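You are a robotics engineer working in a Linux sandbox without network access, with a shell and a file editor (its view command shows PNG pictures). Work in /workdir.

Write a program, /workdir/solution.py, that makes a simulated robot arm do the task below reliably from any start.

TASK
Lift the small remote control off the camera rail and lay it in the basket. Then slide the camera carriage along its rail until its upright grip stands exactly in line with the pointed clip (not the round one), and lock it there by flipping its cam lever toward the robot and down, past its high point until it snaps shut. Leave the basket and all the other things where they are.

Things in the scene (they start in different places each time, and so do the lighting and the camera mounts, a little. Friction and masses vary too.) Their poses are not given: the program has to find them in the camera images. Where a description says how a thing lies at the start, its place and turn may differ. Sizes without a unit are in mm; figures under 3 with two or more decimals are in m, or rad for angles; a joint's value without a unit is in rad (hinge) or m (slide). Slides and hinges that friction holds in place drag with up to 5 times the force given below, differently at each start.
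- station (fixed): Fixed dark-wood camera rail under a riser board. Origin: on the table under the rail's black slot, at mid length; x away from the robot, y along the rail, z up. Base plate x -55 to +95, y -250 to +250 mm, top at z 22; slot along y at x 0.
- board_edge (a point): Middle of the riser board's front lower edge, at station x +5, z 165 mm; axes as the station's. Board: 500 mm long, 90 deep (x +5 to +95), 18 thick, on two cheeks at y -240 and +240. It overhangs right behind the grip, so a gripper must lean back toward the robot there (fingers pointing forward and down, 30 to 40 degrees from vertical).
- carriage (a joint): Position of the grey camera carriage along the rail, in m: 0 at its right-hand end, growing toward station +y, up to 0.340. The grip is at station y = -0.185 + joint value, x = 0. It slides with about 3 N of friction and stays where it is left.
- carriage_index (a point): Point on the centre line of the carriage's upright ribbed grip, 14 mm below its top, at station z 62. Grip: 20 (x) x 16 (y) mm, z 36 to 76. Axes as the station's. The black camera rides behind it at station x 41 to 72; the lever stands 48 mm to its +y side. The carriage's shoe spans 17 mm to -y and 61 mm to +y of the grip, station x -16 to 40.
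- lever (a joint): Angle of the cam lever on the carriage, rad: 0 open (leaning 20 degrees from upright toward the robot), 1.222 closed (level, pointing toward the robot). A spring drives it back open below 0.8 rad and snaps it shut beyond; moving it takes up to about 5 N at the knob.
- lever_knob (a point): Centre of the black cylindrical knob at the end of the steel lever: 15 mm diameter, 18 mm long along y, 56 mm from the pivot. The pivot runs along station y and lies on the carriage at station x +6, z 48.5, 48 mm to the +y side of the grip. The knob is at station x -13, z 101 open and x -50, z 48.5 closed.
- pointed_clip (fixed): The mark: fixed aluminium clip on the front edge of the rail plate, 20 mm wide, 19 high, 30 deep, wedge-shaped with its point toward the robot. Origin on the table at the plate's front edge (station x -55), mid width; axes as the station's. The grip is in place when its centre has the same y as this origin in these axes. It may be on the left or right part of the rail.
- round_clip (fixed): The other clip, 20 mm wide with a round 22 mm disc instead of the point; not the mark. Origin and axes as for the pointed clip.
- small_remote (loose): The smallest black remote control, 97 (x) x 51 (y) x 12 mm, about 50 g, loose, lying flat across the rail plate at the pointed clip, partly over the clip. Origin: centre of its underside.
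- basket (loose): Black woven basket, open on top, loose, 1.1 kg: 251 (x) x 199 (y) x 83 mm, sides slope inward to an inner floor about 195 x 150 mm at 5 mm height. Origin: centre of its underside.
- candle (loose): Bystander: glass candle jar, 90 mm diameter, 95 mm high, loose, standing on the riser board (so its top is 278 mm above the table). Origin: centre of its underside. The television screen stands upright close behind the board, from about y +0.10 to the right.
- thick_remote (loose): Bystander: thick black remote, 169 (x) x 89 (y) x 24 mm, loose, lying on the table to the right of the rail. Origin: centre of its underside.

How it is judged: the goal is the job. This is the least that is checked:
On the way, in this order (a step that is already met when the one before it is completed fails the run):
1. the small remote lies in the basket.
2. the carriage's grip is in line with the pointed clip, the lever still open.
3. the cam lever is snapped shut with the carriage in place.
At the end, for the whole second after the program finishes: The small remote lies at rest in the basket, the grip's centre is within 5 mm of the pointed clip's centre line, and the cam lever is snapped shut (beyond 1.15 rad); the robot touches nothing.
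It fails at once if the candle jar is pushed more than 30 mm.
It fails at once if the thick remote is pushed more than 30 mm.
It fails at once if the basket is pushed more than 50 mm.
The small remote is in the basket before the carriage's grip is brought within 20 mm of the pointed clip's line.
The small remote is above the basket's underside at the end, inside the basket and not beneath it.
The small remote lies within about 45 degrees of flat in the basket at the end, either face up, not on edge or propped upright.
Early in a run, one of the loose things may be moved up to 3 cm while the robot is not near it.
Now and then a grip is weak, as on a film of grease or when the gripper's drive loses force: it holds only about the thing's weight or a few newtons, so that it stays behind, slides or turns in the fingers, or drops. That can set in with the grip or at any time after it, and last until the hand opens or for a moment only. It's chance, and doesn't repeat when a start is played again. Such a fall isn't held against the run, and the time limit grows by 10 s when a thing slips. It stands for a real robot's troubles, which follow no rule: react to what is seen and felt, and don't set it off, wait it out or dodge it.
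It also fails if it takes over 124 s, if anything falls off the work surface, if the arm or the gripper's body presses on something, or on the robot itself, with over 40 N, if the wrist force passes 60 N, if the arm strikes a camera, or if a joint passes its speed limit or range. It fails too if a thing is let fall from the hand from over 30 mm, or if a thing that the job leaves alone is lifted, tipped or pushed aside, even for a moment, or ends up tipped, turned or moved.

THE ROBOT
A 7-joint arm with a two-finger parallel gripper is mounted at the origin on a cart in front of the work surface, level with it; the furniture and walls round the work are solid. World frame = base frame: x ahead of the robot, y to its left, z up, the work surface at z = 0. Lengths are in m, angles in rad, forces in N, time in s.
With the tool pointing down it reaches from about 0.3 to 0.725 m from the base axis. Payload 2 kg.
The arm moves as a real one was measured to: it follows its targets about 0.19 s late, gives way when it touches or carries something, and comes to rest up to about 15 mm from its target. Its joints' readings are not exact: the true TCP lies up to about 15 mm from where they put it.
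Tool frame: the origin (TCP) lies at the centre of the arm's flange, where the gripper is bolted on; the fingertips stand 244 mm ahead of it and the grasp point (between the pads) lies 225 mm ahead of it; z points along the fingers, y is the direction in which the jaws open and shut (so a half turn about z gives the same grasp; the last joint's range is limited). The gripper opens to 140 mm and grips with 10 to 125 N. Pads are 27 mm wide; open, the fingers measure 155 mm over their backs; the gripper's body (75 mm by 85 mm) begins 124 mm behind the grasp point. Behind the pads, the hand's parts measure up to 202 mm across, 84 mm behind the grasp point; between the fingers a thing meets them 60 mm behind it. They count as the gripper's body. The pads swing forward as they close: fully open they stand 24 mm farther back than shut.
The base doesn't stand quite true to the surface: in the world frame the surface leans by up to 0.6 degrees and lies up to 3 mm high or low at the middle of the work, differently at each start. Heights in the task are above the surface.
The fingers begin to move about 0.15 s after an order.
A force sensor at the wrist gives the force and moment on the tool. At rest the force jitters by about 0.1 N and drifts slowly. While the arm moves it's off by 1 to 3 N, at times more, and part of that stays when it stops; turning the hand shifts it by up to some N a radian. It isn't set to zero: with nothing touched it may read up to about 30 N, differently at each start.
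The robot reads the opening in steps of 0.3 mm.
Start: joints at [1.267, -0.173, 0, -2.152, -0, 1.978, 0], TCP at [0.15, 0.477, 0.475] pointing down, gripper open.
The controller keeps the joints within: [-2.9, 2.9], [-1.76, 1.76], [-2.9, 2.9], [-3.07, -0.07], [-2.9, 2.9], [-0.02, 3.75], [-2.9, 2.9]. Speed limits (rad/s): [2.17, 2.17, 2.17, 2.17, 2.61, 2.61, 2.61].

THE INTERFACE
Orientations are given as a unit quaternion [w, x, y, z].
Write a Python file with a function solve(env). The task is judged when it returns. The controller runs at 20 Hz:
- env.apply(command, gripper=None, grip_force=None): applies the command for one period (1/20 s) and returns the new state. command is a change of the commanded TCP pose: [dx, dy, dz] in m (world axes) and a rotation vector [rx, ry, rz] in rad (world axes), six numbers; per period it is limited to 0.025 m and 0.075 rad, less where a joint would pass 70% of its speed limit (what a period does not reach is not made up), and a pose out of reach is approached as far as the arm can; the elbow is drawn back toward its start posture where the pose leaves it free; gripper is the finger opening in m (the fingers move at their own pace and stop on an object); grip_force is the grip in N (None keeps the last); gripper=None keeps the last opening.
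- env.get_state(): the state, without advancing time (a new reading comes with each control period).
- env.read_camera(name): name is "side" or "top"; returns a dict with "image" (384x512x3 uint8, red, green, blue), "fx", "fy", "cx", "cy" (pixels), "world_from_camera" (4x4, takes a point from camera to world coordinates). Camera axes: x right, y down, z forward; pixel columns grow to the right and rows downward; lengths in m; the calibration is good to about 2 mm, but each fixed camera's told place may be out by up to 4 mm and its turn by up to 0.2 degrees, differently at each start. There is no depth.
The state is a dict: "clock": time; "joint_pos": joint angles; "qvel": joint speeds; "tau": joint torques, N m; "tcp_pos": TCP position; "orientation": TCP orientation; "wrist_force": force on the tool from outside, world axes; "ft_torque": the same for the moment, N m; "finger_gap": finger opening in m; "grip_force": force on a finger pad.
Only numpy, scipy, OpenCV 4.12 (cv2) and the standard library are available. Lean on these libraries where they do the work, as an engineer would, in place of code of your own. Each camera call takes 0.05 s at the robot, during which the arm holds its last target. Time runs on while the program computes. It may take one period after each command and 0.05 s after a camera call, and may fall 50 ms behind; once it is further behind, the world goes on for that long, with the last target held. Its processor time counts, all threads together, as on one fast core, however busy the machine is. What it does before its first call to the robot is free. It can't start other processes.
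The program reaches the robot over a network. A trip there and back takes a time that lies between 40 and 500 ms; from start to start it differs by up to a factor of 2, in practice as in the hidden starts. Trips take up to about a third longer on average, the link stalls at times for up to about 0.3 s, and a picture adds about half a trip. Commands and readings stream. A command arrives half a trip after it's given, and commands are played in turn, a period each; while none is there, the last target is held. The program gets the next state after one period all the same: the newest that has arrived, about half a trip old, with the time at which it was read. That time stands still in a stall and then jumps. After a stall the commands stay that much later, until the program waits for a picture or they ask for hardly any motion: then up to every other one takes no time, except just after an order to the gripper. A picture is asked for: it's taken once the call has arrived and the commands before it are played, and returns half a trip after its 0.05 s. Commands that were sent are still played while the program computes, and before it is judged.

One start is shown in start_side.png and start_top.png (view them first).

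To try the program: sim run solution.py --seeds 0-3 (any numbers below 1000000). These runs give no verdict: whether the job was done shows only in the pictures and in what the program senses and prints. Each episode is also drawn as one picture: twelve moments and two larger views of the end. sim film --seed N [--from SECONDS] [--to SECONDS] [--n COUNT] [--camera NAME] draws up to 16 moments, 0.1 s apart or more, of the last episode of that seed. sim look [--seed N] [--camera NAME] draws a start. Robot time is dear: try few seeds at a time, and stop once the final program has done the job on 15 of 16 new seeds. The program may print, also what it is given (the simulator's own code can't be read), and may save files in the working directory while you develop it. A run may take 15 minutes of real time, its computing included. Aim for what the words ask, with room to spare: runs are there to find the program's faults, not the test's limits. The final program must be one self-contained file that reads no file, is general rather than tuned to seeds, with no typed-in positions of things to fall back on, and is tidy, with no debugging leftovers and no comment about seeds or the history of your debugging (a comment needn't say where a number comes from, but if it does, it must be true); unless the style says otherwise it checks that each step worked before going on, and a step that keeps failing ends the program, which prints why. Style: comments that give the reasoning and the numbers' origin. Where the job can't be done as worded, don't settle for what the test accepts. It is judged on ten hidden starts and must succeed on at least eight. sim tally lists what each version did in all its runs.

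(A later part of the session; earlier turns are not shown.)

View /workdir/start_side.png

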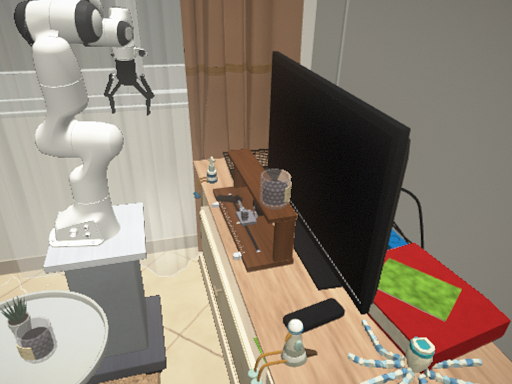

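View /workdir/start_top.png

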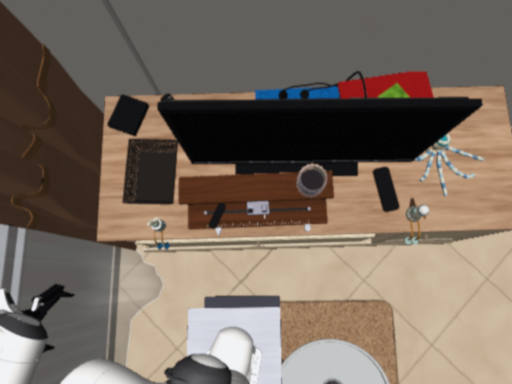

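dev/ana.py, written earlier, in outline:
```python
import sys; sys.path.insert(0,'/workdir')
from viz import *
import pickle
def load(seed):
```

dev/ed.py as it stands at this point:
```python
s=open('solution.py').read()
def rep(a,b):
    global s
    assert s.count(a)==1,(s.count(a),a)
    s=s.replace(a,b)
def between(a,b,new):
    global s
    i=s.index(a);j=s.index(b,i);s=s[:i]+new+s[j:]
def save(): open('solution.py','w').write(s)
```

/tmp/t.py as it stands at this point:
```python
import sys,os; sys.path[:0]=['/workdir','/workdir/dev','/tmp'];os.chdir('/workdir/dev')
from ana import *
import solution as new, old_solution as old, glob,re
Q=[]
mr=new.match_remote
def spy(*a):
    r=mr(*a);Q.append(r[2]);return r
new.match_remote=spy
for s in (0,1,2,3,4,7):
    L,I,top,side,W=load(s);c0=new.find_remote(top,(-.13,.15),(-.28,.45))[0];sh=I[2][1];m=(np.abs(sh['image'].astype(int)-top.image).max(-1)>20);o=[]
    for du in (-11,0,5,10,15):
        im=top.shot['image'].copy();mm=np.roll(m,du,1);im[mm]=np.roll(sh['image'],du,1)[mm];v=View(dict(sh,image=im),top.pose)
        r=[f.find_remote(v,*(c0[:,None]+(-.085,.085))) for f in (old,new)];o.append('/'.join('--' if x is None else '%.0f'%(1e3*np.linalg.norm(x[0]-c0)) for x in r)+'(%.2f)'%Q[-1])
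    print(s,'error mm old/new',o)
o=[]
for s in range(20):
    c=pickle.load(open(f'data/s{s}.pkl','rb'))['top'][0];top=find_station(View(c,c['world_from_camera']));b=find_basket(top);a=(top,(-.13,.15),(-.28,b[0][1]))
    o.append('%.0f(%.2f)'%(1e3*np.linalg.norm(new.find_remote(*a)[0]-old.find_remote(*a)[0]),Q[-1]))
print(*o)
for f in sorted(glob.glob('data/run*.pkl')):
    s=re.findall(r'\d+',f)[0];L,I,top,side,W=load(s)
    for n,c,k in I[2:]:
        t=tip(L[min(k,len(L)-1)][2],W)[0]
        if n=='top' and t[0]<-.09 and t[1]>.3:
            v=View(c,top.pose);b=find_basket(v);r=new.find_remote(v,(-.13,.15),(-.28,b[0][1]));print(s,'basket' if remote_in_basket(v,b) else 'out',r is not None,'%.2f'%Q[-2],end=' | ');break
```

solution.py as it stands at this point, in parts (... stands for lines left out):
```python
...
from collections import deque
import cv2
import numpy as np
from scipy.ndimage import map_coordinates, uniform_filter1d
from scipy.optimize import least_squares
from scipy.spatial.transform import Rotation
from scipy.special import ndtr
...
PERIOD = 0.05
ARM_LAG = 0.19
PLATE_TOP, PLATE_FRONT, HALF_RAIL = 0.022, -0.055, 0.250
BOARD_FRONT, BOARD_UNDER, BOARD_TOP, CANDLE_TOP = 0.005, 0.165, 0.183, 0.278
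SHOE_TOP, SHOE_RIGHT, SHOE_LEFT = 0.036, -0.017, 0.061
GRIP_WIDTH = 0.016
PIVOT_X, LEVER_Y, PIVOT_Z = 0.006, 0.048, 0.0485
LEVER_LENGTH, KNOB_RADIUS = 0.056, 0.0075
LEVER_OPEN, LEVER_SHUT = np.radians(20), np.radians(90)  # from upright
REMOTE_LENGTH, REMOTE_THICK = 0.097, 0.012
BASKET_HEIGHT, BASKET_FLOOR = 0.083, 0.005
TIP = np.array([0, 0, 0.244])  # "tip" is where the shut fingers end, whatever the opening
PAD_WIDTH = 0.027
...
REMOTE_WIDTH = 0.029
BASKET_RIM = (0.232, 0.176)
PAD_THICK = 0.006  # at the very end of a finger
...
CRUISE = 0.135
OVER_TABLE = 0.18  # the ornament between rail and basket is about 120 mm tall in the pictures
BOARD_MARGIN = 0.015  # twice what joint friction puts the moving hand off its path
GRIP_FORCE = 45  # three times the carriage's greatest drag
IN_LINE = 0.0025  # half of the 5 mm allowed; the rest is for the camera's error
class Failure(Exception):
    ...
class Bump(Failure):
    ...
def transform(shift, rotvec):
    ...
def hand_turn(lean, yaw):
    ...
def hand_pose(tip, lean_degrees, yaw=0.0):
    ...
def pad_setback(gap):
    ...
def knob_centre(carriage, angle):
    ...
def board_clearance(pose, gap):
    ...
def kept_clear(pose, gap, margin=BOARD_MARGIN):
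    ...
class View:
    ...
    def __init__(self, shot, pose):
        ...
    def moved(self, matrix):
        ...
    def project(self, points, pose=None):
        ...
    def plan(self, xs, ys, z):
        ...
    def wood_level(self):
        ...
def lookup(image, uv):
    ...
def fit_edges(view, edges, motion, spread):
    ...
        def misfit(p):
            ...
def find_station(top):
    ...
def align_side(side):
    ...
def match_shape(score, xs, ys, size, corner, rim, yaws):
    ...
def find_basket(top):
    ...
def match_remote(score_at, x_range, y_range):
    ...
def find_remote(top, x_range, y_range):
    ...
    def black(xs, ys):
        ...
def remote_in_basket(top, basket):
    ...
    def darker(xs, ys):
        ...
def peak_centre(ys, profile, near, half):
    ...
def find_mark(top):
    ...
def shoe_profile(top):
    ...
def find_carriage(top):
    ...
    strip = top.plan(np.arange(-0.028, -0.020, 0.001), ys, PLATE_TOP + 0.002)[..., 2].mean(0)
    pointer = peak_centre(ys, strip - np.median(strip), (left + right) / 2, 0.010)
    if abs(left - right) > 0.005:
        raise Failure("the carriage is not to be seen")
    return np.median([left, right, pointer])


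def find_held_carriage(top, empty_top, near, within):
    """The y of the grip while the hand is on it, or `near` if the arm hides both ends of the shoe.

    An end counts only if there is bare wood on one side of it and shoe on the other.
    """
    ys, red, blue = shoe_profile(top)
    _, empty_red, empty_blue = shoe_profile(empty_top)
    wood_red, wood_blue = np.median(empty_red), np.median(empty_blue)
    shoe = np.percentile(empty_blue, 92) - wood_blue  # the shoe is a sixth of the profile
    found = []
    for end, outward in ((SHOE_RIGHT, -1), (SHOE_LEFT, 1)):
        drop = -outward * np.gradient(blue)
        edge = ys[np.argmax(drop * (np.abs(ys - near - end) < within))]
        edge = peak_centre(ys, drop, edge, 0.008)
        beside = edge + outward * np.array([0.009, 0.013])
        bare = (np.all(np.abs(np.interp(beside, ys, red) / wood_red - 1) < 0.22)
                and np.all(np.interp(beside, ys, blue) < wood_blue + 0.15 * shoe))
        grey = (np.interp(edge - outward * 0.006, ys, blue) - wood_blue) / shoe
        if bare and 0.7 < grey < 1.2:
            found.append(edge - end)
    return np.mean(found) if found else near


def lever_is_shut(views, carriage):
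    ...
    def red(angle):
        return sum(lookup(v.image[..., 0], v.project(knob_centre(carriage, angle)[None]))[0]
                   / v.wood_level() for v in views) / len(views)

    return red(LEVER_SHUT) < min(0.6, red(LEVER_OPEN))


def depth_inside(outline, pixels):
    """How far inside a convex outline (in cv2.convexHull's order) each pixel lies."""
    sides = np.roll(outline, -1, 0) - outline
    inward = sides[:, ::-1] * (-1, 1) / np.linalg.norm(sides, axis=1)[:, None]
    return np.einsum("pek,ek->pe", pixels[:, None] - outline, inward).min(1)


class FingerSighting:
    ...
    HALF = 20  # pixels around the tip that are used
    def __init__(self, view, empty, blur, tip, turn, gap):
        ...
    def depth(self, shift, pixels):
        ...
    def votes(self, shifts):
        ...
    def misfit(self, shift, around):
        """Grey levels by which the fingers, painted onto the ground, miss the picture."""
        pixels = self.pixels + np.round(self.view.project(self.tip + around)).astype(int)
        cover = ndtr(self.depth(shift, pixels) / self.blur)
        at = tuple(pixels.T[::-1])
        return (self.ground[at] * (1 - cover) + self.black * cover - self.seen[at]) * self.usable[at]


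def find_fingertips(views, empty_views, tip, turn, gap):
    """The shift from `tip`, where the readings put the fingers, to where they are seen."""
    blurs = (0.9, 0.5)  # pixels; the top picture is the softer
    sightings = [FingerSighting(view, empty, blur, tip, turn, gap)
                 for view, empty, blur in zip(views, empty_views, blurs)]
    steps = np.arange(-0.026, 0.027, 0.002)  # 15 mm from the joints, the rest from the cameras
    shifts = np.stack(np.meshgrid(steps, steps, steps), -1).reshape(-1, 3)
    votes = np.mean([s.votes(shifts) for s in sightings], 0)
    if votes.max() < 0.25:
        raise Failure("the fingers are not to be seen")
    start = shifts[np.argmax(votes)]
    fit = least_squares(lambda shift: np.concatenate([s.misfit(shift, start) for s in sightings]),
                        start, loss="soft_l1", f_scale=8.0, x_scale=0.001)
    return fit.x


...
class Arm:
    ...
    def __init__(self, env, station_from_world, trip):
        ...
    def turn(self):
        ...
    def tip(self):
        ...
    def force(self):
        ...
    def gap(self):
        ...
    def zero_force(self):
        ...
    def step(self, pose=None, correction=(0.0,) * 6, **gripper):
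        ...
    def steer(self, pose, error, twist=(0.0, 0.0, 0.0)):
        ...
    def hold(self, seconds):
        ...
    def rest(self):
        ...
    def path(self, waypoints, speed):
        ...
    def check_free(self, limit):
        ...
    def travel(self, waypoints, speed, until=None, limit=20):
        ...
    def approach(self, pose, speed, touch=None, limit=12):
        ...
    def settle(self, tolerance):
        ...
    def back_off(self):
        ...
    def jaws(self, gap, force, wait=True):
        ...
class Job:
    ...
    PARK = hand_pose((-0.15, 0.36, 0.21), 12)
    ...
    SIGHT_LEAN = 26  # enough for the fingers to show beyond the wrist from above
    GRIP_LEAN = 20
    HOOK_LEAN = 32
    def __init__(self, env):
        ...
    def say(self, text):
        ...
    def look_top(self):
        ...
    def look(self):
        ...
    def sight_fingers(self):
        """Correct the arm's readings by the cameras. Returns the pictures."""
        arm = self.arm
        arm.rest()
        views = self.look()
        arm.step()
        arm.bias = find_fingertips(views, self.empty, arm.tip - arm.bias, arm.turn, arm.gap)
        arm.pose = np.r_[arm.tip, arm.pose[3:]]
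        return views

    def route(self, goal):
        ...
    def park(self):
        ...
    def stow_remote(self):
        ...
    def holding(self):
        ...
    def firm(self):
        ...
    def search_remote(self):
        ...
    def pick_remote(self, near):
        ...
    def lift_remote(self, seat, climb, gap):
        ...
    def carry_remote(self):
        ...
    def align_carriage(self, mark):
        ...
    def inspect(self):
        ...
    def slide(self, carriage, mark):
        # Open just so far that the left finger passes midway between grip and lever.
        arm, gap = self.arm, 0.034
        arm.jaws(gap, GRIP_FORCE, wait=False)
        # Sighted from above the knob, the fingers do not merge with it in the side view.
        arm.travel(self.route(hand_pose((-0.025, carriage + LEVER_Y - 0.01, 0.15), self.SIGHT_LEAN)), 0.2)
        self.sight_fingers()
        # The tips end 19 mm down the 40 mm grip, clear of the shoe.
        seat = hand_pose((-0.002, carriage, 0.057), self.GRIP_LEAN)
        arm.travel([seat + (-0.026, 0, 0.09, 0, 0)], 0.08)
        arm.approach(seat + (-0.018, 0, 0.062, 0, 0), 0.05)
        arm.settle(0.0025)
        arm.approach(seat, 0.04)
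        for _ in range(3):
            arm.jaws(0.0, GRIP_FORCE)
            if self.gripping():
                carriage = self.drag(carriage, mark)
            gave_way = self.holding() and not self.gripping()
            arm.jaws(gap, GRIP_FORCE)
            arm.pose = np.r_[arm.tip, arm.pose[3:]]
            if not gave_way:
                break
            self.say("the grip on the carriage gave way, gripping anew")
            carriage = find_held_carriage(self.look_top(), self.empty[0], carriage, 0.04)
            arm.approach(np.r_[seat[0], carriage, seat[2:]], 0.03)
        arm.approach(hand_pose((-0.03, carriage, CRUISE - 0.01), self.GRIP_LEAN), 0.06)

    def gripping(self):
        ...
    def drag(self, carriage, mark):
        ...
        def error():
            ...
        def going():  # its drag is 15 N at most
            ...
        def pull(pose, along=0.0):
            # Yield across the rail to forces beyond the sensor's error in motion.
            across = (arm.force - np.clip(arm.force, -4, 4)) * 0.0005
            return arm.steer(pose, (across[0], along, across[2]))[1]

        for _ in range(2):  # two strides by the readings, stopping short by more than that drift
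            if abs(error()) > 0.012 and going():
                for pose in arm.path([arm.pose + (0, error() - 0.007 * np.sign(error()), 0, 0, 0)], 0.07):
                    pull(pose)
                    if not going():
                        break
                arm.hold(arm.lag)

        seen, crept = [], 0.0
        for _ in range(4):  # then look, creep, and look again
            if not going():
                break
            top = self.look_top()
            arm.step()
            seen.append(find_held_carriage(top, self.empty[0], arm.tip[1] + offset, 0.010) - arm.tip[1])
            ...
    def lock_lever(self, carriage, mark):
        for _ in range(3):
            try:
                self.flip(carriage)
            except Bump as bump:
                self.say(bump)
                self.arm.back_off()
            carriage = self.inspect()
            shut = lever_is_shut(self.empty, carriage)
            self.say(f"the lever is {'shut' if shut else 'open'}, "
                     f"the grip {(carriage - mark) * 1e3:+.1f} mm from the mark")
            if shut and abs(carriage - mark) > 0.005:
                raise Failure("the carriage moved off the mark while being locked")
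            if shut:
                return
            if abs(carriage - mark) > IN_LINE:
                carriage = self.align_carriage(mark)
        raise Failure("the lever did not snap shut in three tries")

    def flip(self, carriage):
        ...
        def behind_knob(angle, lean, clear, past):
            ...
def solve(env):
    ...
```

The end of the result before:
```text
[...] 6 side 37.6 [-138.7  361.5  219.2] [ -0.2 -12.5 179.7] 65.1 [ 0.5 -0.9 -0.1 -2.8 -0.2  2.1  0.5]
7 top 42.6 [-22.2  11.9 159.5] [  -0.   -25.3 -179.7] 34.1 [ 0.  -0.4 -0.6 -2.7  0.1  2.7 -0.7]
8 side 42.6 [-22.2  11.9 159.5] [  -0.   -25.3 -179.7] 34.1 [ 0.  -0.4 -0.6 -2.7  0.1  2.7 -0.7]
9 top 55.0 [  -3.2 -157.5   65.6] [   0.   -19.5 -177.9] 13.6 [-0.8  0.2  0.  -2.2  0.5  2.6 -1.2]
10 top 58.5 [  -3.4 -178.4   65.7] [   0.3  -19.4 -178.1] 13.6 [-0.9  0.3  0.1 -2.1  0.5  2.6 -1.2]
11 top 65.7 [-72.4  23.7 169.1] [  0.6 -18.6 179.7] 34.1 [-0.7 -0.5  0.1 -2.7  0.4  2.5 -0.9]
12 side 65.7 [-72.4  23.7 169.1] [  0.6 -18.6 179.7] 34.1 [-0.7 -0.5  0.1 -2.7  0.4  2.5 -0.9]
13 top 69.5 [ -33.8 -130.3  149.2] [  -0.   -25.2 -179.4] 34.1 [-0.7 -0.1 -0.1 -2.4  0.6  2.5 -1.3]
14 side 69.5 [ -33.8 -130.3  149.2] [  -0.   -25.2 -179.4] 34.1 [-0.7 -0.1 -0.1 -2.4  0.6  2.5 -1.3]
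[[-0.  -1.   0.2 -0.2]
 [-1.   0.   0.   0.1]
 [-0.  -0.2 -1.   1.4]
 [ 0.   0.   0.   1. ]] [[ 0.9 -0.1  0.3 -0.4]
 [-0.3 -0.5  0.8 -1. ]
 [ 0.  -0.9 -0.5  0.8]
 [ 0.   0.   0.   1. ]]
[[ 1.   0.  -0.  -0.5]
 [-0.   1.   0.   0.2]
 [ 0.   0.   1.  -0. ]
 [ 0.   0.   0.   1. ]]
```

```bash
cd /workdir/dev && python3 - <<'P'
from ana import *
L,I,top,side,W=load(212)
g=lambda k:(255*(I[k][1]['image'][...,::-1]/255)**.7).astype('u1')
cv2.imwrite('/tmp/m.png',cv2.resize(np.vstack([np.hstack([g(9),g(13),g(14)]),np.hstack([g(11),g(12),g(8)])]),None,fx=1.25,fy=1.25))
P
```

View /tmp/m.png

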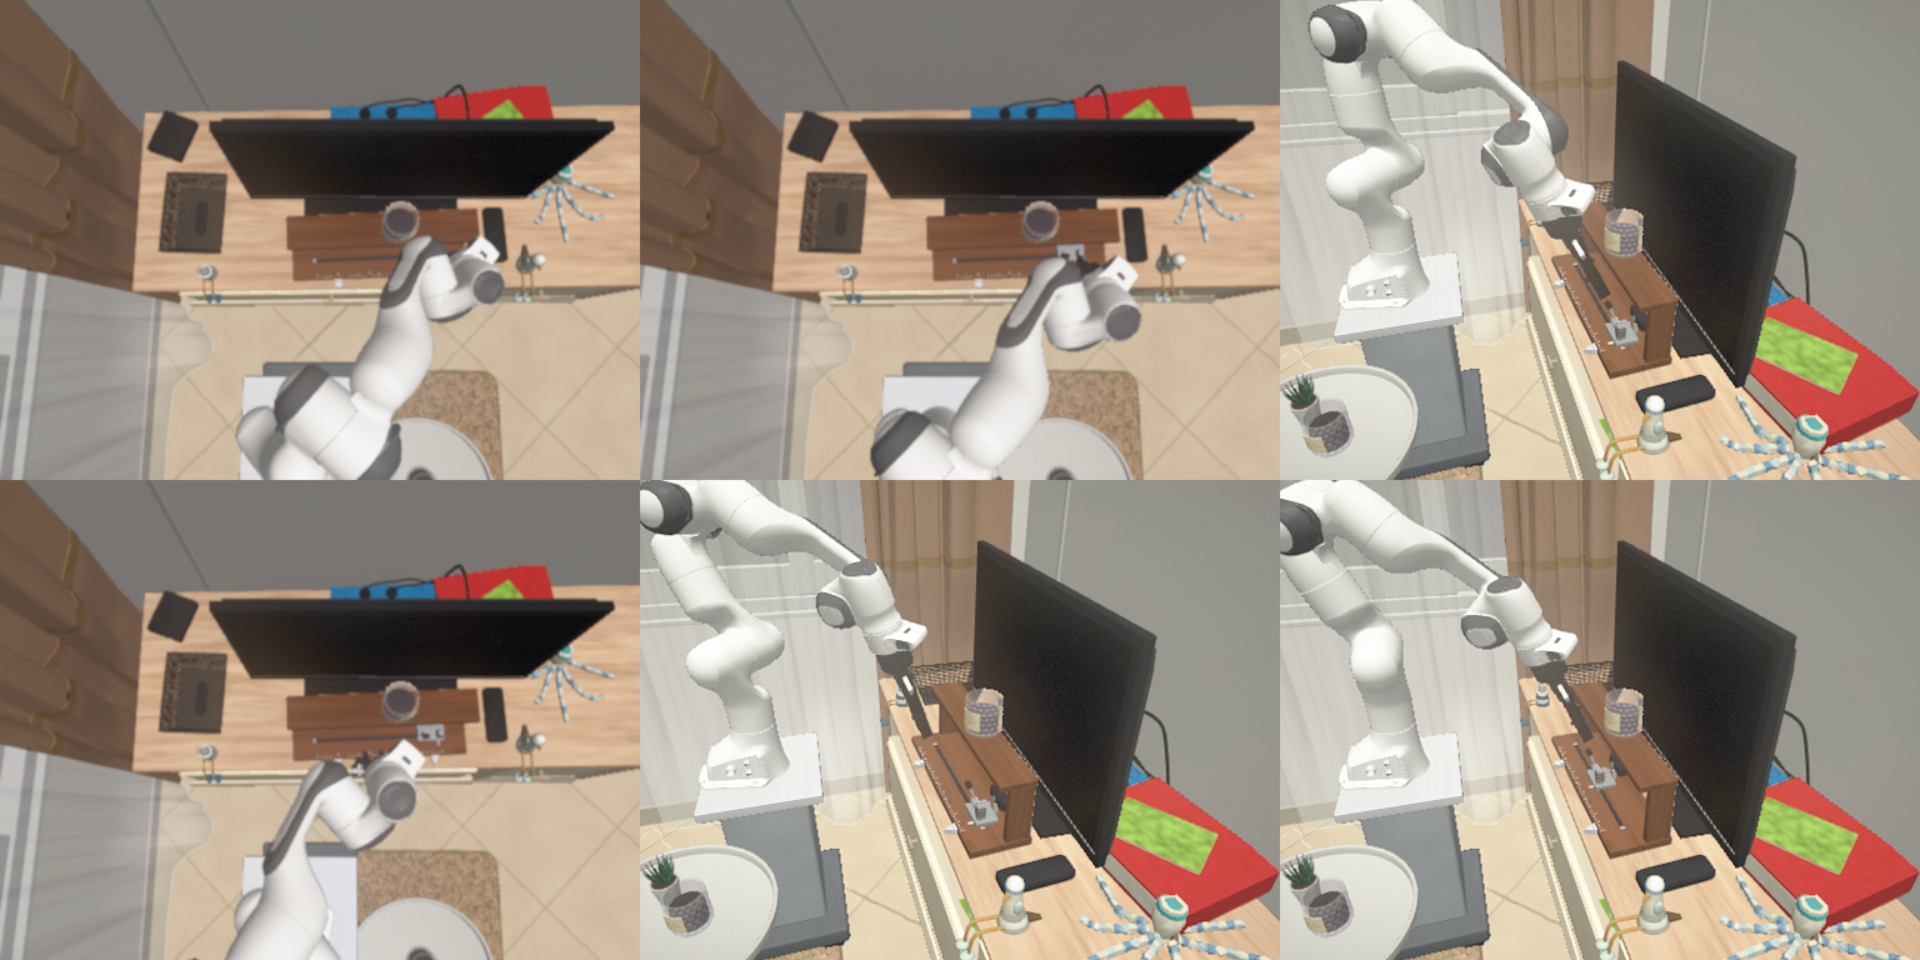

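```bash
cd /workdir/dev && ls data && cat > pairs.py <<'P'
from ana import *
import glob,re
def empties():
    out=[]
    for f in sorted(glob.glob('data/run*.pkl')):
        seed=re.findall(r'\d+',f)[0]
        try: L,I,top,side,W=load(seed)
        except Exception as e: print(f,e);continue
        for i in range(len(I)-1):
            if I[i][0]=='top' and I[i+1][0]=='side':
                s=L[min(I[i][2],len(L)-1)][2];t,R=tip(s,W)
                if I[i][2] and R.as_euler('ZYX',degrees=True)[1]>-23:
                    V=(View(I[i][1],top.pose),View(I[i+1][1],side.pose))
                    try: out.append((seed,s['clock'],V,find_carriage(V[0])))
                    except Failure: pass
    return out
if __name__=='__main__':
    E=empties();print(len(E));r=[]
    for seed,c,V,y in E[::2][:24]:
        u,v=V[1].project(np.array([0,y,.03])).astype(int)
        im=cv2.resize(V[1].image[v-25:v+25,u-25:u+25,::-1].astype('u1'),None,fx=6,fy=6,interpolation=cv2.INTER_CUBIC)
        for p in [(-.024,y,.024),(0.02,y-.017,.036),(-.016,y-.017,.036),(0.04,y-.017,.022)]:
            q=(V[1].project(np.array(p))-(u-25,v-25)+.5)*6;cv2.circle(im,tuple(q.astype(int)),2,(0,255,0),-1)
        cv2.putText(im,f'{seed} {y:.3f}',(5,20),0,.6,(0,255,255),2);r.append(im)
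    r+=[r[0]*0]*(-len(r)%6)
    cv2.imwrite('/tmp/m.png',np.vstack([np.hstack(r[i:i+6]) for i in range(0,len(r),6)]))
P
python3 pairs.py
```

View /tmp/m.png

```text
exp1.pkl
run0.pkl
run1.pkl
run10.pkl
run103.pkl
run11.pkl
run18.pkl
run2.pkl
run212.pkl
run214.pkl
run3.pkl
run4.pkl
run5.pkl
run6.pkl
run7.pkl
run8.pkl
run9.pkl
s0.pkl
s1.pkl
s10.pkl
s11.pkl
s12.pkl
s13.pkl
s14.pkl
s15.pkl
s16.pkl
s17.pkl
s18.pkl
s19.pkl
s2.pkl
s3.pkl
s4.pkl
s5.pkl
s6.pkl
s7.pkl
s8.pkl
s9.pkl
st.pkl
51
```

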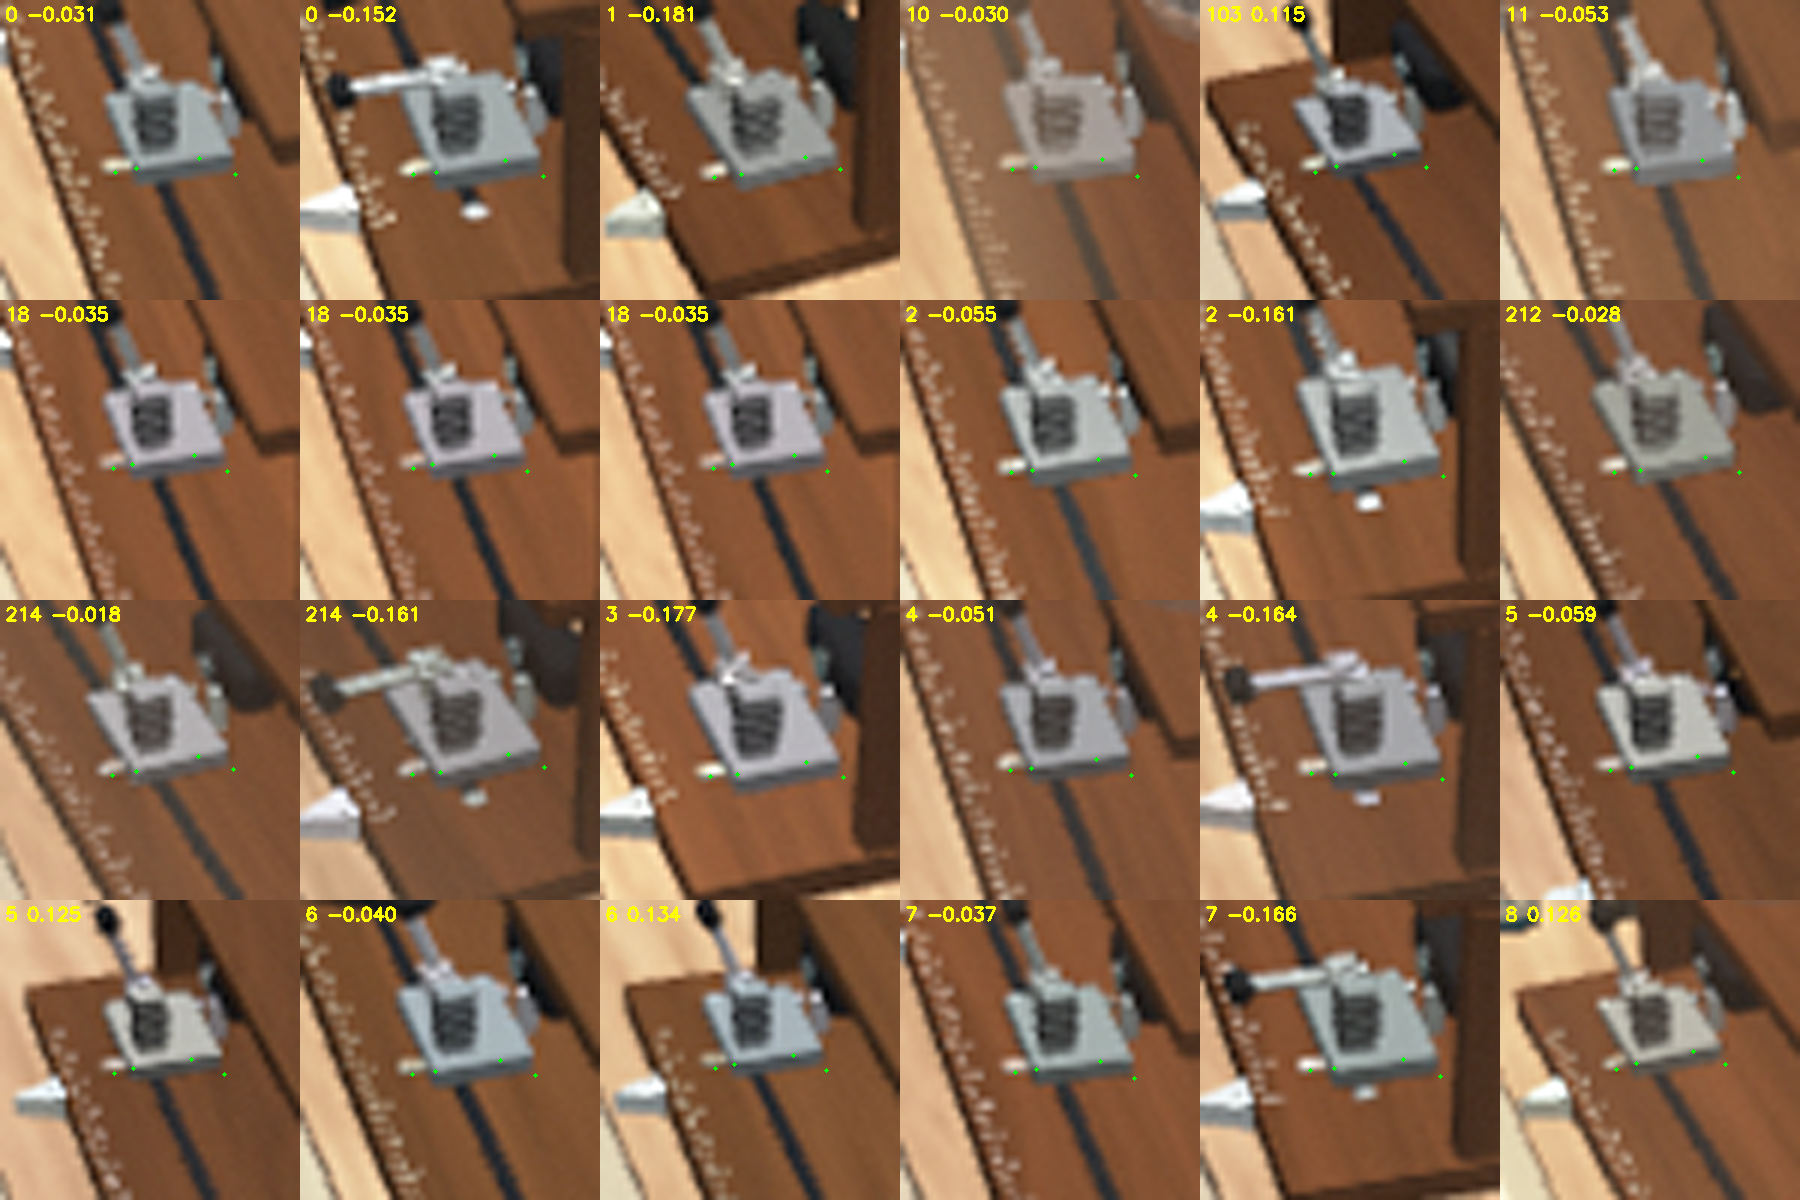

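```bash
cd /workdir/dev && cat > sp.py <<'P'
from pairs import *
E=empties()
def pointer(side,near,z=.028,x=(-0.031,-0.023)):
    ys=np.arange(near-.04,near+.04,.0005)
    red,_,blue=side.plan(np.arange(*x,.001),ys,z).mean(0).T
    s=blue-np.median(blue)
    y=peak_centre(ys,s,ys[np.argmax(s*(abs(ys-near)<.015))],.010)
    return y,s.max(),np.median(blue)
def edge(side,near):
    ys=np.arange(near-.06,near+.04,.0005)
    red,_,blue=side.plan(np.r_[np.arange(.008,.034,.002)],ys,.022).mean(0).T
    c=np.gradient(blue-.8*red)
    return peak_centre(ys,c,near-.017,.008)+.017
last=None;D=[]
for seed,c,V,y in E:
    p,m,b=pointer(V[1],y);e=edge(V[1],y)
    if last is None or last[0]!=seed: last=(seed,p-y,e-y)
    else: D.append((p-y-last[1],e-y-last[2]))
    print(seed,'%.0f y=%.1f pointer %+.1f (%.0f,%.0f) edge %+.1f'%(c,y*1e3,(p-y)*1e3,m,b,(e-y)*1e3))
D=np.array(D)*1e3;print(D.mean(0),D.std(0),abs(D).max(0))
P
python3 sp.py
```

```text
0 33 y=-30.6 pointer +1.3 (111,54) edge +3.5
0 60 y=-151.8 pointer -0.5 (128,50) edge +2.4
0 76 y=-151.9 pointer -0.4 (129,50) edge +2.5
1 38 y=-16.9 pointer +1.5 (138,47) edge +4.6
1 66 y=-180.7 pointer +0.4 (112,44) edge +3.0
1 81 y=-180.8 pointer +0.5 (112,45) edge +3.0
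10 25 y=-29.9 pointer +1.3 (69,76) edge +4.1
103 35 y=-61.4 pointer +3.0 (107,44) edge +5.4
103 62 y=114.8 pointer +3.8 (119,42) edge +7.7
103 77 y=114.8 pointer +3.9 (120,41) edge +7.8
11 24 y=-53.1 pointer -0.9 (109,68) edge +2.6
11 57 y=-53.2 pointer -0.9 (108,68) edge +2.6
18 25 y=-35.3 pointer +1.1 (83,53) edge +4.2
18 41 y=-35.4 pointer +1.3 (83,53) edge +4.3
18 57 y=-35.3 pointer +1.1 (84,53) edge +4.2
18 72 y=-35.4 pointer +1.2 (84,54) edge +4.3
18 88 y=-35.3 pointer +1.2 (83,53) edge +4.2
18 102 y=-35.3 pointer +1.1 (82,54) edge +4.3
2 35 y=-55.3 pointer +0.6 (109,52) edge +3.5
2 66 y=-156.8 pointer -1.1 (134,54) edge +1.5
2 94 y=-161.0 pointer -0.7 (135,54) edge +1.9
2 108 y=-161.0 pointer -0.7 (136,54) edge +1.9
212 38 y=-28.3 pointer +1.8 (108,57) edge +5.3
212 66 y=-171.4 pointer +1.5 (149,53) edge +4.1
214 38 y=-18.4 pointer +1.5 (100,58) edge +5.1
214 64 y=-160.6 pointer +0.3 (102,55) edge +3.4
214 81 y=-160.5 pointer +0.3 (102,55) edge +3.3
3 38 y=-28.5 pointer +0.1 (136,57) edge +4.1
3 68 y=-176.6 pointer -0.4 (133,56) edge +2.2
3 84 y=-176.6 pointer -0.4 (133,57) edge +2.2
4 35 y=-50.8 pointer +2.1 (103,59) edge +5.0
4 64 y=-164.0 pointer +1.0 (93,58) edge +3.0
4 80 y=-164.0 pointer +1.0 (95,58) edge +3.0
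5 25 y=-59.4 pointer +1.0 (112,48) edge +3.6
5 46 y=-59.4 pointer +1.0 (113,48) edge +3.5
5 78 y=-59.4 pointer +1.0 (112,48) edge +3.5
5 107 y=125.4 pointer +4.2 (103,46) edge +7.1
5 122 y=125.4 pointer +4.2 (104,46) edge +7.2
6 24 y=-40.4 pointer +2.2 (93,48) edge +4.2
6 56 y=-40.4 pointer +2.2 (94,47) edge +4.2
6 82 y=133.7 pointer +4.4 (78,47) edge +6.6
6 96 y=133.8 pointer +4.2 (78,48) edge +6.5
7 35 y=-37.0 pointer +1.4 (106,53) edge +4.7
7 62 y=-165.8 pointer +0.3 (146,51) edge +3.0
7 78 y=-165.7 pointer +0.1 (148,51) edge +2.9
8 33 y=-39.9 pointer +2.4 (85,58) edge +4.0
8 59 y=126.3 pointer +2.0 (87,56) edge +5.7
8 73 y=126.2 pointer +1.9 (87,57) edge +5.9
9 34 y=-57.3 pointer +1.7 (112,54) edge +4.8
9 60 y=140.6 pointer +3.3 (98,54) edge +6.3
9 75 y=140.9 pointer +3.1 (99,54) edge +5.8
[-0.1 -0.1] [1.3 1.7] [3.3 3.5]
```

```bash
cd /workdir/dev && cat > sg.py <<'P'
from ana import *
import glob,re
def sightings(seed):
    L,I,top,side,W=load(seed);empty=None;out=[];held=None
    for i in range(len(I)):
        s=L[min(I[i][2],len(L)-1)][2];t,R=tip(s,W)
        pair=i+1<len(I) and I[i][0]=='top' and I[i+1][0]=='side' and I[i][2]==I[i+1][2]
        if I[i][0]=='top' and .011<s['finger_gap']<.018: held=t[1];continue
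        if not pair: continue
        V=[View(I[i][1],top.pose),View(I[i+1][1],side.pose)]
        if I[i][2] and R.as_euler('ZYX',degrees=True)[1]<-23: out.append(('s',s['clock'],(V,empty,t,R,s['finger_gap'])))
        else:
            empty=V
            if held is not None: out.append(('g',s['clock'],find_carriage(V[0])-held));held=None
    return out
if __name__=='__main__':
  for seed in [0,1,2,3,4,5,6,7,8,9,103,212,214]:
    print(seed)
    for k,c,A in sightings(seed):
        if k=='g': print('   grip y %.1f'%(A*1e3));continue
        try: b=find_fingertips(*A)
        except Failure as f: print(f);continue
        S=[FingerSighting(v,e,bl,*A[2:]) for v,e,bl in zip(A[0],A[1],(.9,.5))]
        print('  %3.0f'%c,A[2]*1e3,b*1e3,' votes',*['%.2f'%s.votes(b[None])[0] for s in S],'black',*['%.0f'%s.black for s in S])
P
python3 sg.py; python3 ana.py 212
```

View /tmp/m.png

```text
0
    8 [-30.2   0.5 141.1] [-1.6  3.8 -8.6]  votes 0.46 0.80 black 14 17
   38 [-23.5 -30.3 142.4] [-2.2  4.1 -6.9]  votes 0.57 0.71 black 14 19
   grip y 7.3
   63 [ -31.1 -100.5  132.6] [-0.2  6.3 -7.8]  votes 0.66 0.56 black 14 20
1
    8 [-30.4 -33.6 151. ] [-7.9  9.5 -3.7]  votes 0.62 0.74 black 11 19
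   43 [-14.9  16.2 155.8] [-8.5  8.2 -3.3]  votes 0.53 0.81 black 11 17
   grip y 13.1
   69 [ -25.3 -136.7  145.7] [-4.1 12.5 -4. ]  votes 0.67 0.82 black 11 19
2
    8 [-30.3 -11.9 151.1] [-2.2  5.1 -4.6]  votes 0.62 0.82 black 14 17
   40 [-23.5 -16.5 156.1] [-2.1  6.1 -4.5]  votes 0.60 0.82 black 13 15
   grip y 9.0
   69 [ -34.4 -119.   147.4] [ 0.3  7.8 -3.6]  votes 0.71 0.80 black 13 18
   grip y 9.1
   97 [ -34.1 -115.7  147.3] [ 0.4  8.2 -3.6]  votes 0.67 0.80 black 13 18
3
    9 [-30.4 -22.5 151.1] [-4.   2.8 -4. ]  votes 0.67 0.78 black 12 15
   43 [-19.8  11.  156.1] [-4.9  1.3 -2.4]  votes 0.70 0.80 black 14 14
   grip y 3.8
   72 [ -29.4 -123.1  147.6] [-0.6  4.7 -3. ]  votes 0.71 0.83 black 12 18
4
    8 [-30.3  -6.  151.2] [-7.9  7.2 -8.7]  votes 0.54 0.82 black 11 42
   40 [-18.8 -15.4 160.2] [-8.2  7.1 -7.9]  votes 0.68 0.81 black 11 41
   grip y 10.7
   67 [ -25.3 -118.8  151.1] [-5.6 10.3 -8.3]  votes 0.65 0.78 black 11 41
5
    9 [-30.3 -17.8 151.1] [-5.7  4.6 -4.1]  votes 0.57 0.75 black 9 11
   30 [-20.1 -10.4 155.1] [-5.4  4.5 -3.9]  votes 0.57 0.80 black 10 12
   51 [-20.6  -4.1 154.7] [-5.4  4.5 -3.9]  votes 0.57 0.80 black 9 11
   84 [-21.3 -20.9 154.7] [-6.3  4.8 -3.1]  votes 0.64 0.81 black 11 10
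   grip y 1.3
  111 [-26.4 173.2 146.6] [-6.9 -1.4 -1.1]  votes 0.69 0.49 black 11 11
6
    8 [-30.3 -10.5 151. ] [-4.2  5.3 -7.8]  votes 0.70 0.71 black 37 11
   29 [-21.5  -6.4 158.7] [-4.   5.7 -8. ]  votes 0.65 0.80 black 37 11
   60 [-21.8  -4.7 158.8] [-4.5  5.2 -6.7]  votes 0.70 0.81 black 37 11
   grip y 1.9
   85 [-29.5 176.7 150. ] [-6.6  0.  -5.4]  votes 0.65 0.66 black 42 11
7
    8 [-30.4 -16.4 151.1] [-5.9  3.5 -5.7]  votes 0.57 0.81 black 10 24
   40 [-22.    1.7 157.9] [-6.4  4.  -5.2]  votes 0.55 0.80 black 11 26
   grip y 7.7
   65 [ -25.3 -119.5  149. ] [-3.4  6.6 -5.7]  votes 0.68 0.82 black 10 24
8
    8 [-30.4 -19.4 151. ] [-4.6  2.4 -6.7]  votes 0.64 0.73 black 10 46
   38 [-20.6  -0.4 157.1] [-5.9  1.4 -4.6]  votes 0.70 0.75 black 12 46
   grip y -1.1
   62 [-28.1 177.9 148.3] [-6.5 -3.4 -3.4]  votes 0.68 0.67 black 11 44
9
    8 [-30.4   0.1 151. ] [ 0.2  5.2 -6. ]  votes 0.60 0.71 black 10 41
   39 [-26.  -19.3 157. ] [ 0.3  5.6 -5. ]  votes 0.69 0.79 black 12 42
   grip y 2.4
   64 [-34.2 184.  148.4] [-2.5  0.5 -3.5]  votes 0.68 0.78 black 12 40
103
    9 [-30.4 -36.2 151. ] [-2.7 13.9 -0.8]  votes 0.62 0.80 black 11 11
   40 [-24.4 -31.1 151.6] [-3.6 13.6  0.3]  votes 0.72 0.83 black 11 10
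   grip y 11.1
   65 [-31.2 153.3 145.9] [-5.8  8.1  2.2]  votes 0.65 0.72 black 12 10
212
    8 [-30.4  27.9 151. ] [-0.9  5.4 -8.3]  votes 0.65 0.80 black 42 56
   43 [-22.2  11.9 159.5] [-0.7  6.2 -7.5]  votes 0.65 0.80 black 38 56
   grip y 7.0
   69 [ -33.8 -130.3  149.2] [-10.4 -27.7  19. ]  votes 0.51 0.79 black 38 50
214
    8 [-30.5  31.3 150.9] [-6.6  1.5 -5.9]  votes 0.60 0.78 black 39 51
   44 [-15.7  23.5 158.2] [-7.   1.7 -4.8]  votes 0.69 0.73 black 38 49
   grip y 4.4
   68 [ -26.4 -107.9  149.3] [-2.7  4.3 -3.8]  votes 0.70 0.85 black 39 47
   86 [ -21.1 -118.   154.7] [-2.4  4.4 -4. ]  votes 0.71 0.84 black 37 46
```

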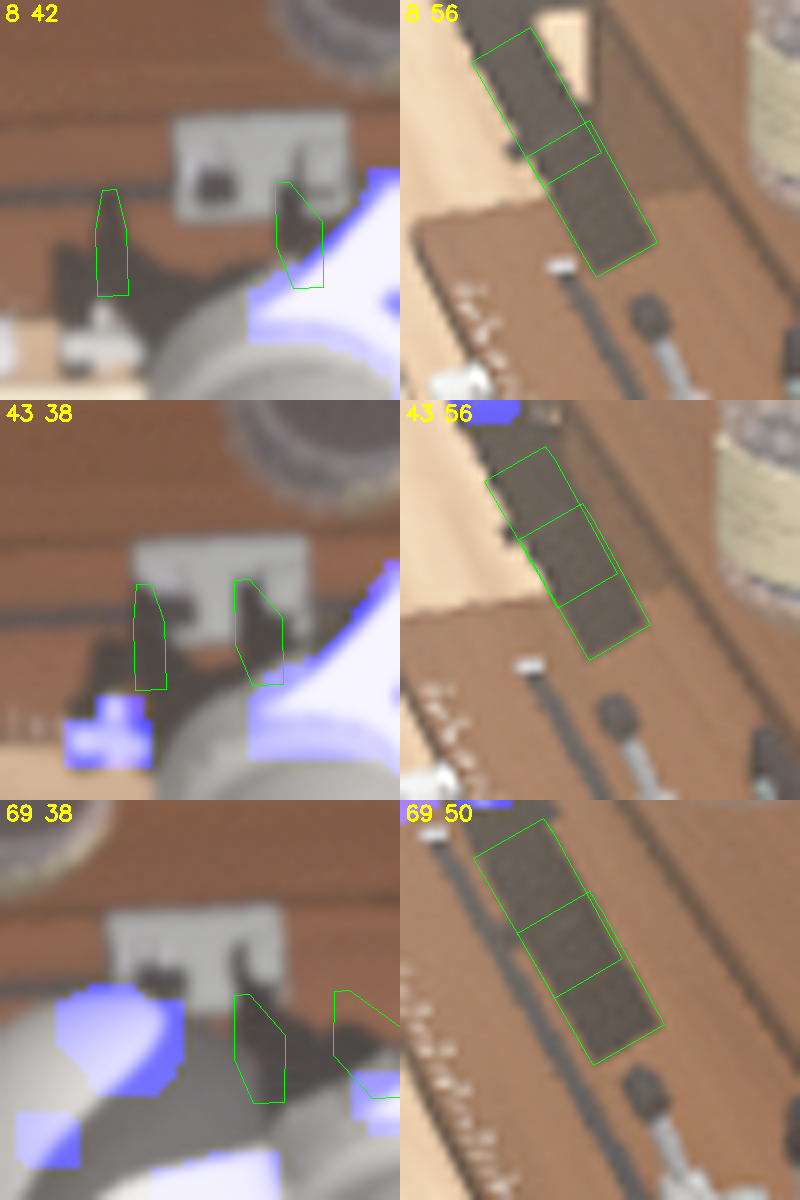

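```bash
cd /workdir/dev && cat > lv.py <<'P'
from pairs import *
for seed,c,V,y in empties():
    o=[]
    for v in V:
        w=v.wood_level()
        xs=np.arange(-0.038,-0.025,.002);ys=y+LEVER_Y+np.arange(-.012,.0121,.002)
        b=v.plan(xs,ys,PIVOT_Z)[...,2].mean(0)
        o.append((b[4:9].max()-max(b[0],b[-1]))/w)
        o.append((b[4:9].max()-np.median(v.plan(xs,np.arange(-.24,.24,.004),PLATE_TOP)[...,2]))/w)
    print(seed,'%.0f'%c,' '.join('%5.2f'%x for x in o),lever_is_shut(V,y))
P
python3 lv.py
```

```text
0 33  0.00  0.01 -0.00  0.01 False
0 60  0.00 -0.02 -0.00  0.03 False
0 76  1.46  1.45  1.27  1.48 True
1 38  0.01  0.01 -0.02  0.02 False
1 66  0.01  0.02 -0.04  0.00 False
1 81  1.44  1.46  1.29  1.43 True
10 25  0.00 -0.00  0.00  0.01 False
103 35  0.00 -0.00 -0.03 -0.01 False
103 62  0.00  0.01 -0.02  0.00 False
103 77  1.69  1.73  0.44  1.36 True
11 24 -0.01  0.01 -0.00 -0.01 False
11 57 -0.00  0.00  0.00 -0.00 False
18 25 -0.01  0.01  0.00  0.00 False
18 41  0.01  0.01 -0.00  0.00 False
18 57  0.00  0.01 -0.00 -0.00 False
18 72  0.01  0.01 -0.00 -0.00 False
18 88 -0.01  0.00 -0.01  0.00 False
18 102  0.01  0.01 -0.00 -0.00 False
2 35  0.00 -0.00  0.01 -0.01 False
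2 66 -0.01 -0.00  0.00  0.00 False
2 94  0.00 -0.00  0.00  0.00 False
2 108  1.41  1.41  1.17  1.23 True
212 38  0.00  0.01 -0.02  0.02 False
212 66  0.00  0.01 -0.02 -0.02 False
214 38  0.01 -0.00 -0.01 -0.01 False
214 64  0.01  0.02 -0.02 -0.00 False
214 81  1.04  1.06  1.08  1.09 False
3 38 -0.00 -0.00 -0.00  0.02 False
3 68  0.00  0.01 -0.01  0.01 False
3 84  1.14  1.14  1.02  1.09 True
4 35  0.01  0.01  0.00  0.00 False
4 64 -0.00 -0.01 -0.00 -0.01 False
4 80  1.25  1.27  1.03  1.11 True
5 25  0.00  0.00 -0.01  0.01 False
5 46 -0.00 -0.00 -0.01  0.01 False
5 78 -0.01 -0.00 -0.00  0.01 False
5 107  0.01  0.01 -0.00 -0.00 False
5 122  1.44  1.50  0.57  1.41 True
6 24 -0.00 -0.01 -0.01  0.00 False
6 56 -0.00 -0.01  0.01  0.01 False
6 82  0.01  0.05  0.00  0.01 False
6 96  1.45  1.51  0.64  1.50 True
7 35 -0.01 -0.01  0.01  0.02 False
7 62  0.01  0.01 -0.00  0.00 False
7 78  1.05  1.06  1.04  1.10 True
8 33 -0.00  0.00 -0.00 -0.01 False
8 59  0.01  0.00  0.01  0.00 False
8 73  1.65  1.68  0.48  1.18 True
9 34 -0.00  0.01 -0.01 -0.01 False
9 60  0.01 -0.00 -0.18 -0.01 False
9 75  1.68  1.69  0.43  1.20 True
```

```bash
cd /workdir && cp solution.py dev/v8.py && PYTHONPATH=dev python3 - <<'P'
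from ed import *
between('def find_held_carriage','def depth_inside','''def find_pointer(side, near, within):
    """The y of the carriage's white pointer in the side view, where the hand does not hide it."""
    ys = near + np.arange(-0.06, 0.06, 0.0005)
    blue = side.plan(np.arange(-0.031, -0.023, 0.001), ys, 0.028)[..., 2].mean(0)
    blue -= np.median(blue)
    brightest = np.argmax(blue * (np.abs(ys - near) < within))
    if blue[brightest] < 30:  # it stands out from the wood by 70 grey levels or more
        raise Failure("the carriage is not where the hand expects it")
    return peak_centre(ys, blue, ys[brightest], 0.010)


def find_held_carriage(views, empty_views, near, within):
    """The y of the grip while the hand is on it.

    The side view, taken relative to the picture without the hand, is good to about 3 mm.
    The top view is finer, but the forearm may hide the shoe: an end of it counts only if it
    agrees with the side view and has bare wood on one side of it and shoe on the other.
    """
    (top, side), (empty_top, empty_side) = views, empty_views
    before = find_carriage(empty_top)
    rough = before + find_pointer(side, near, within) - find_pointer(empty_side, before, 0.015)

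    ys, red, blue = shoe_profile(top)
    _, empty_red, empty_blue = shoe_profile(empty_top)
    wood_red, wood_blue = np.median(empty_red), np.median(empty_blue)
    shoe = np.percentile(empty_blue, 92) - wood_blue  # the shoe is a sixth of the profile
    found = []
    for end, outward in ((SHOE_RIGHT, -1), (SHOE_LEFT, 1)):
        edge = peak_centre(ys, -outward * np.gradient(blue), rough + end, 0.008)
        beside = edge + outward * np.array([0.009, 0.013])
        bare = (np.all(np.abs(np.interp(beside, ys, red) / wood_red - 1) < 0.22)
                and np.all(np.interp(beside, ys, blue) < wood_blue + 0.15 * shoe))
        grey = (np.interp(edge - outward * 0.006, ys, blue) - wood_blue) / shoe
        # The side view's error grows with the way the carriage has come, by 1 to 2 %.
        agrees = abs(edge - end - rough) < 0.001 + 0.018 * abs(rough - before)
        if bare and 0.7 < grey < 1.2 and agrees:
            found.append(edge - end)
    return np.mean(found) if found else rough


def lever_is_shut(top, carriage):
    """Whether the lever's steel arm lies level in front of the shoe, where open it leaves bare wood.

    It is then bluer than the wood beside it by 1 to 1.7 times the wood's red.
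    """
    ys = carriage + LEVER_Y + np.linspace(-0.012, 0.012, 13)
    blue = top.plan(np.arange(-0.038, -0.025, 0.002), ys, PIVOT_Z)[..., 2].mean(0)
    return blue[4:9].max() - max(blue[0], blue[-1]) > 0.5 * top.wood_level()


''')
rep('''def find_fingertips(views, empty_views, tip, turn, gap):
    """The shift from `tip`, where the readings put the fingers, to where they are seen."""''',
'''def find_fingertips(views, empty_views, tip, turn, gap, reach):
    """The shift from `tip` to where the fingers are seen, searched up to `reach` along each axis."""''')
rep('''    steps = np.arange(-0.026, 0.027, 0.002)  # 15 mm from the joints, the rest from the cameras
''','''    steps = np.arange(-reach, reach + 0.001, 0.002)
''')
rep('''                        start, loss="soft_l1", f_scale=8.0, x_scale=0.001)''',
'''                        start, bounds=(start - 0.006, start + 0.006), loss="soft_l1", f_scale=8.0,
                        x_scale=0.001)''')
rep('''        arm.bias = find_fingertips(views, self.empty, arm.tip - arm.bias, arm.turn, arm.gap)
''','''        # The first search covers the joints' 15 mm and the cameras' errors. From then on the
        # error changes by under 10 mm, and a narrow search cannot take one finger for the other.
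        reach = 0.014 if arm.bias.any() else 0.026
        arm.bias = arm.bias + find_fingertips(views, self.empty, arm.tip, arm.turn, arm.gap, reach)
''')
rep("find_held_carriage(self.look_top(), self.empty[0], carriage, 0.04)","find_held_carriage(self.look(), self.empty, carriage, 0.04)")
rep('''            top = self.look_top()
            arm.step()
            seen.append(find_held_carriage(top, self.empty[0], arm.tip[1] + offset, 0.010) - arm.tip[1])''',
'''            views = self.look()
            arm.step()
            seen.append(find_held_carriage(views, self.empty, arm.tip[1] + offset, 0.015) - arm.tip[1])''')
rep("lever_is_shut(self.empty, carriage)","lever_is_shut(self.empty[0], carriage)")
save()
P
cd dev; cat > sg2.py <<'P'
from sg import *
import time
for seed in [0,1,2,3,4,5,6,7,8,9,103,212,214]:
    b=np.zeros(3);print(seed,end=' ')
    for k,c,A in sightings(seed):
        if k=='g': continue
        t=time.process_time()
        b=b+find_fingertips(A[0],A[1],A[2]+b,A[3],A[4],.014 if b.any() else .026)
        print(b*1e3,'%.2f'%(time.process_time()-t),end=' ')
    print()
from pairs import empties
print([int(lever_is_shut(V[0],y)) for s,c,V,y in empties()])
E=empties()
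for a,b in zip(E,E[1:]):
    if a[0]==b[0] and abs(a[3]-b[3])>.002: print(a[0],'%.0f'%((b[3]-a[3])*1e3),'%.1f'%((find_held_carriage(b[2],a[2],b[3]+.006,.015)-b[3])*1e3))
P
python3 sg2.py
```

```text
0 [-1.5  3.8 -8.6] 0.04 [-4.3  4.2 -0.6] 0.05 [-0.2  6.3 -7.8] 0.04 
1 [-7.9  9.5 -3.7] 0.04 [-8.6  8.  -3.2] 0.04 [-4.1 12.4 -3.9] 0.04 
2 [-2.2  5.  -4.6] 0.04 [-2.   6.1 -4.5] 0.04 [ 0.2  7.8 -3.6] 0.04 [ 0.4  8.2 -3.5] 0.04 
3 [-4.   2.8 -4. ] 0.04 [-4.9  1.3 -2.4] 0.04 [-0.6  4.7 -3. ] 0.04 
4 [-8.   7.2 -8.5] 0.04 [-8.2  7.1 -8. ] 0.04 [-5.6 10.4 -8.4] 0.04 
5 [-5.7  4.6 -4.1] 0.05 [-5.4  4.6 -4. ] 0.04 [-5.5  4.5 -3.9] 0.03 [-6.3  4.8 -3.1] 0.04 [-6.9 -1.4 -1.1] 0.04 
6 [-4.2  5.3 -7.8] 0.05 [-4.   5.7 -8. ] 0.04 [-4.5  5.2 -6.7] 0.05 [-6.6  0.  -5.4] 0.05 
7 [-5.9  3.5 -5.7] 0.05 [-6.4  4.  -5.2] 0.04 [-3.4  6.5 -5.7] 0.04 
8 [-4.6  2.4 -6.7] 0.04 [-5.9  1.5 -4.6] 0.04 [-6.5 -3.4 -3.4] 0.05 
9 [ 0.2  5.2 -6. ] 0.04 [ 0.3  5.6 -5. ] 0.03 [-2.5  0.5 -3.6] 0.03 
103 [-2.7 13.9 -0.8] 0.03 [-3.6 13.6  0.3] 0.03 [-5.8  8.1  2.2] 0.03 
212 [-0.9  5.4 -8.3] 0.04 [-0.7  6.1 -7.5] 0.04 [ 1.6  4.1 -5.6] 0.05 
214 [-6.6  1.5 -5.9] 0.05 [-7.   1.7 -4.8] 0.04 [-2.7  4.2 -3.8] 0.04 [-2.4  4.4 -4. ] 0.04 
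[0, 0, 1, 0, 0, 1, 0, 0, 0, 1, 0, 0, 0, 0, 0, 0, 0, 0, 0, 0, 0, 1, 0, 0, 0, 0, 1, 0, 0, 1, 0, 0, 1, 0, 0, 0, 0, 1, 0, 0, 0, 1, 0, 0, 1, 0, 0, 1, 0, 0, 1]
0 -121 0.2
1 -164 0.2
103 176 -0.2
2 -102 0.3
2 -4 0.3
212 -143 -0.3
214 -142 0.2
3 -148 -0.4
4 -113 0.0
5 185 0.0
6 174 -0.0
7 -129 0.1
8 166 0.0
9 198 -0.2
```

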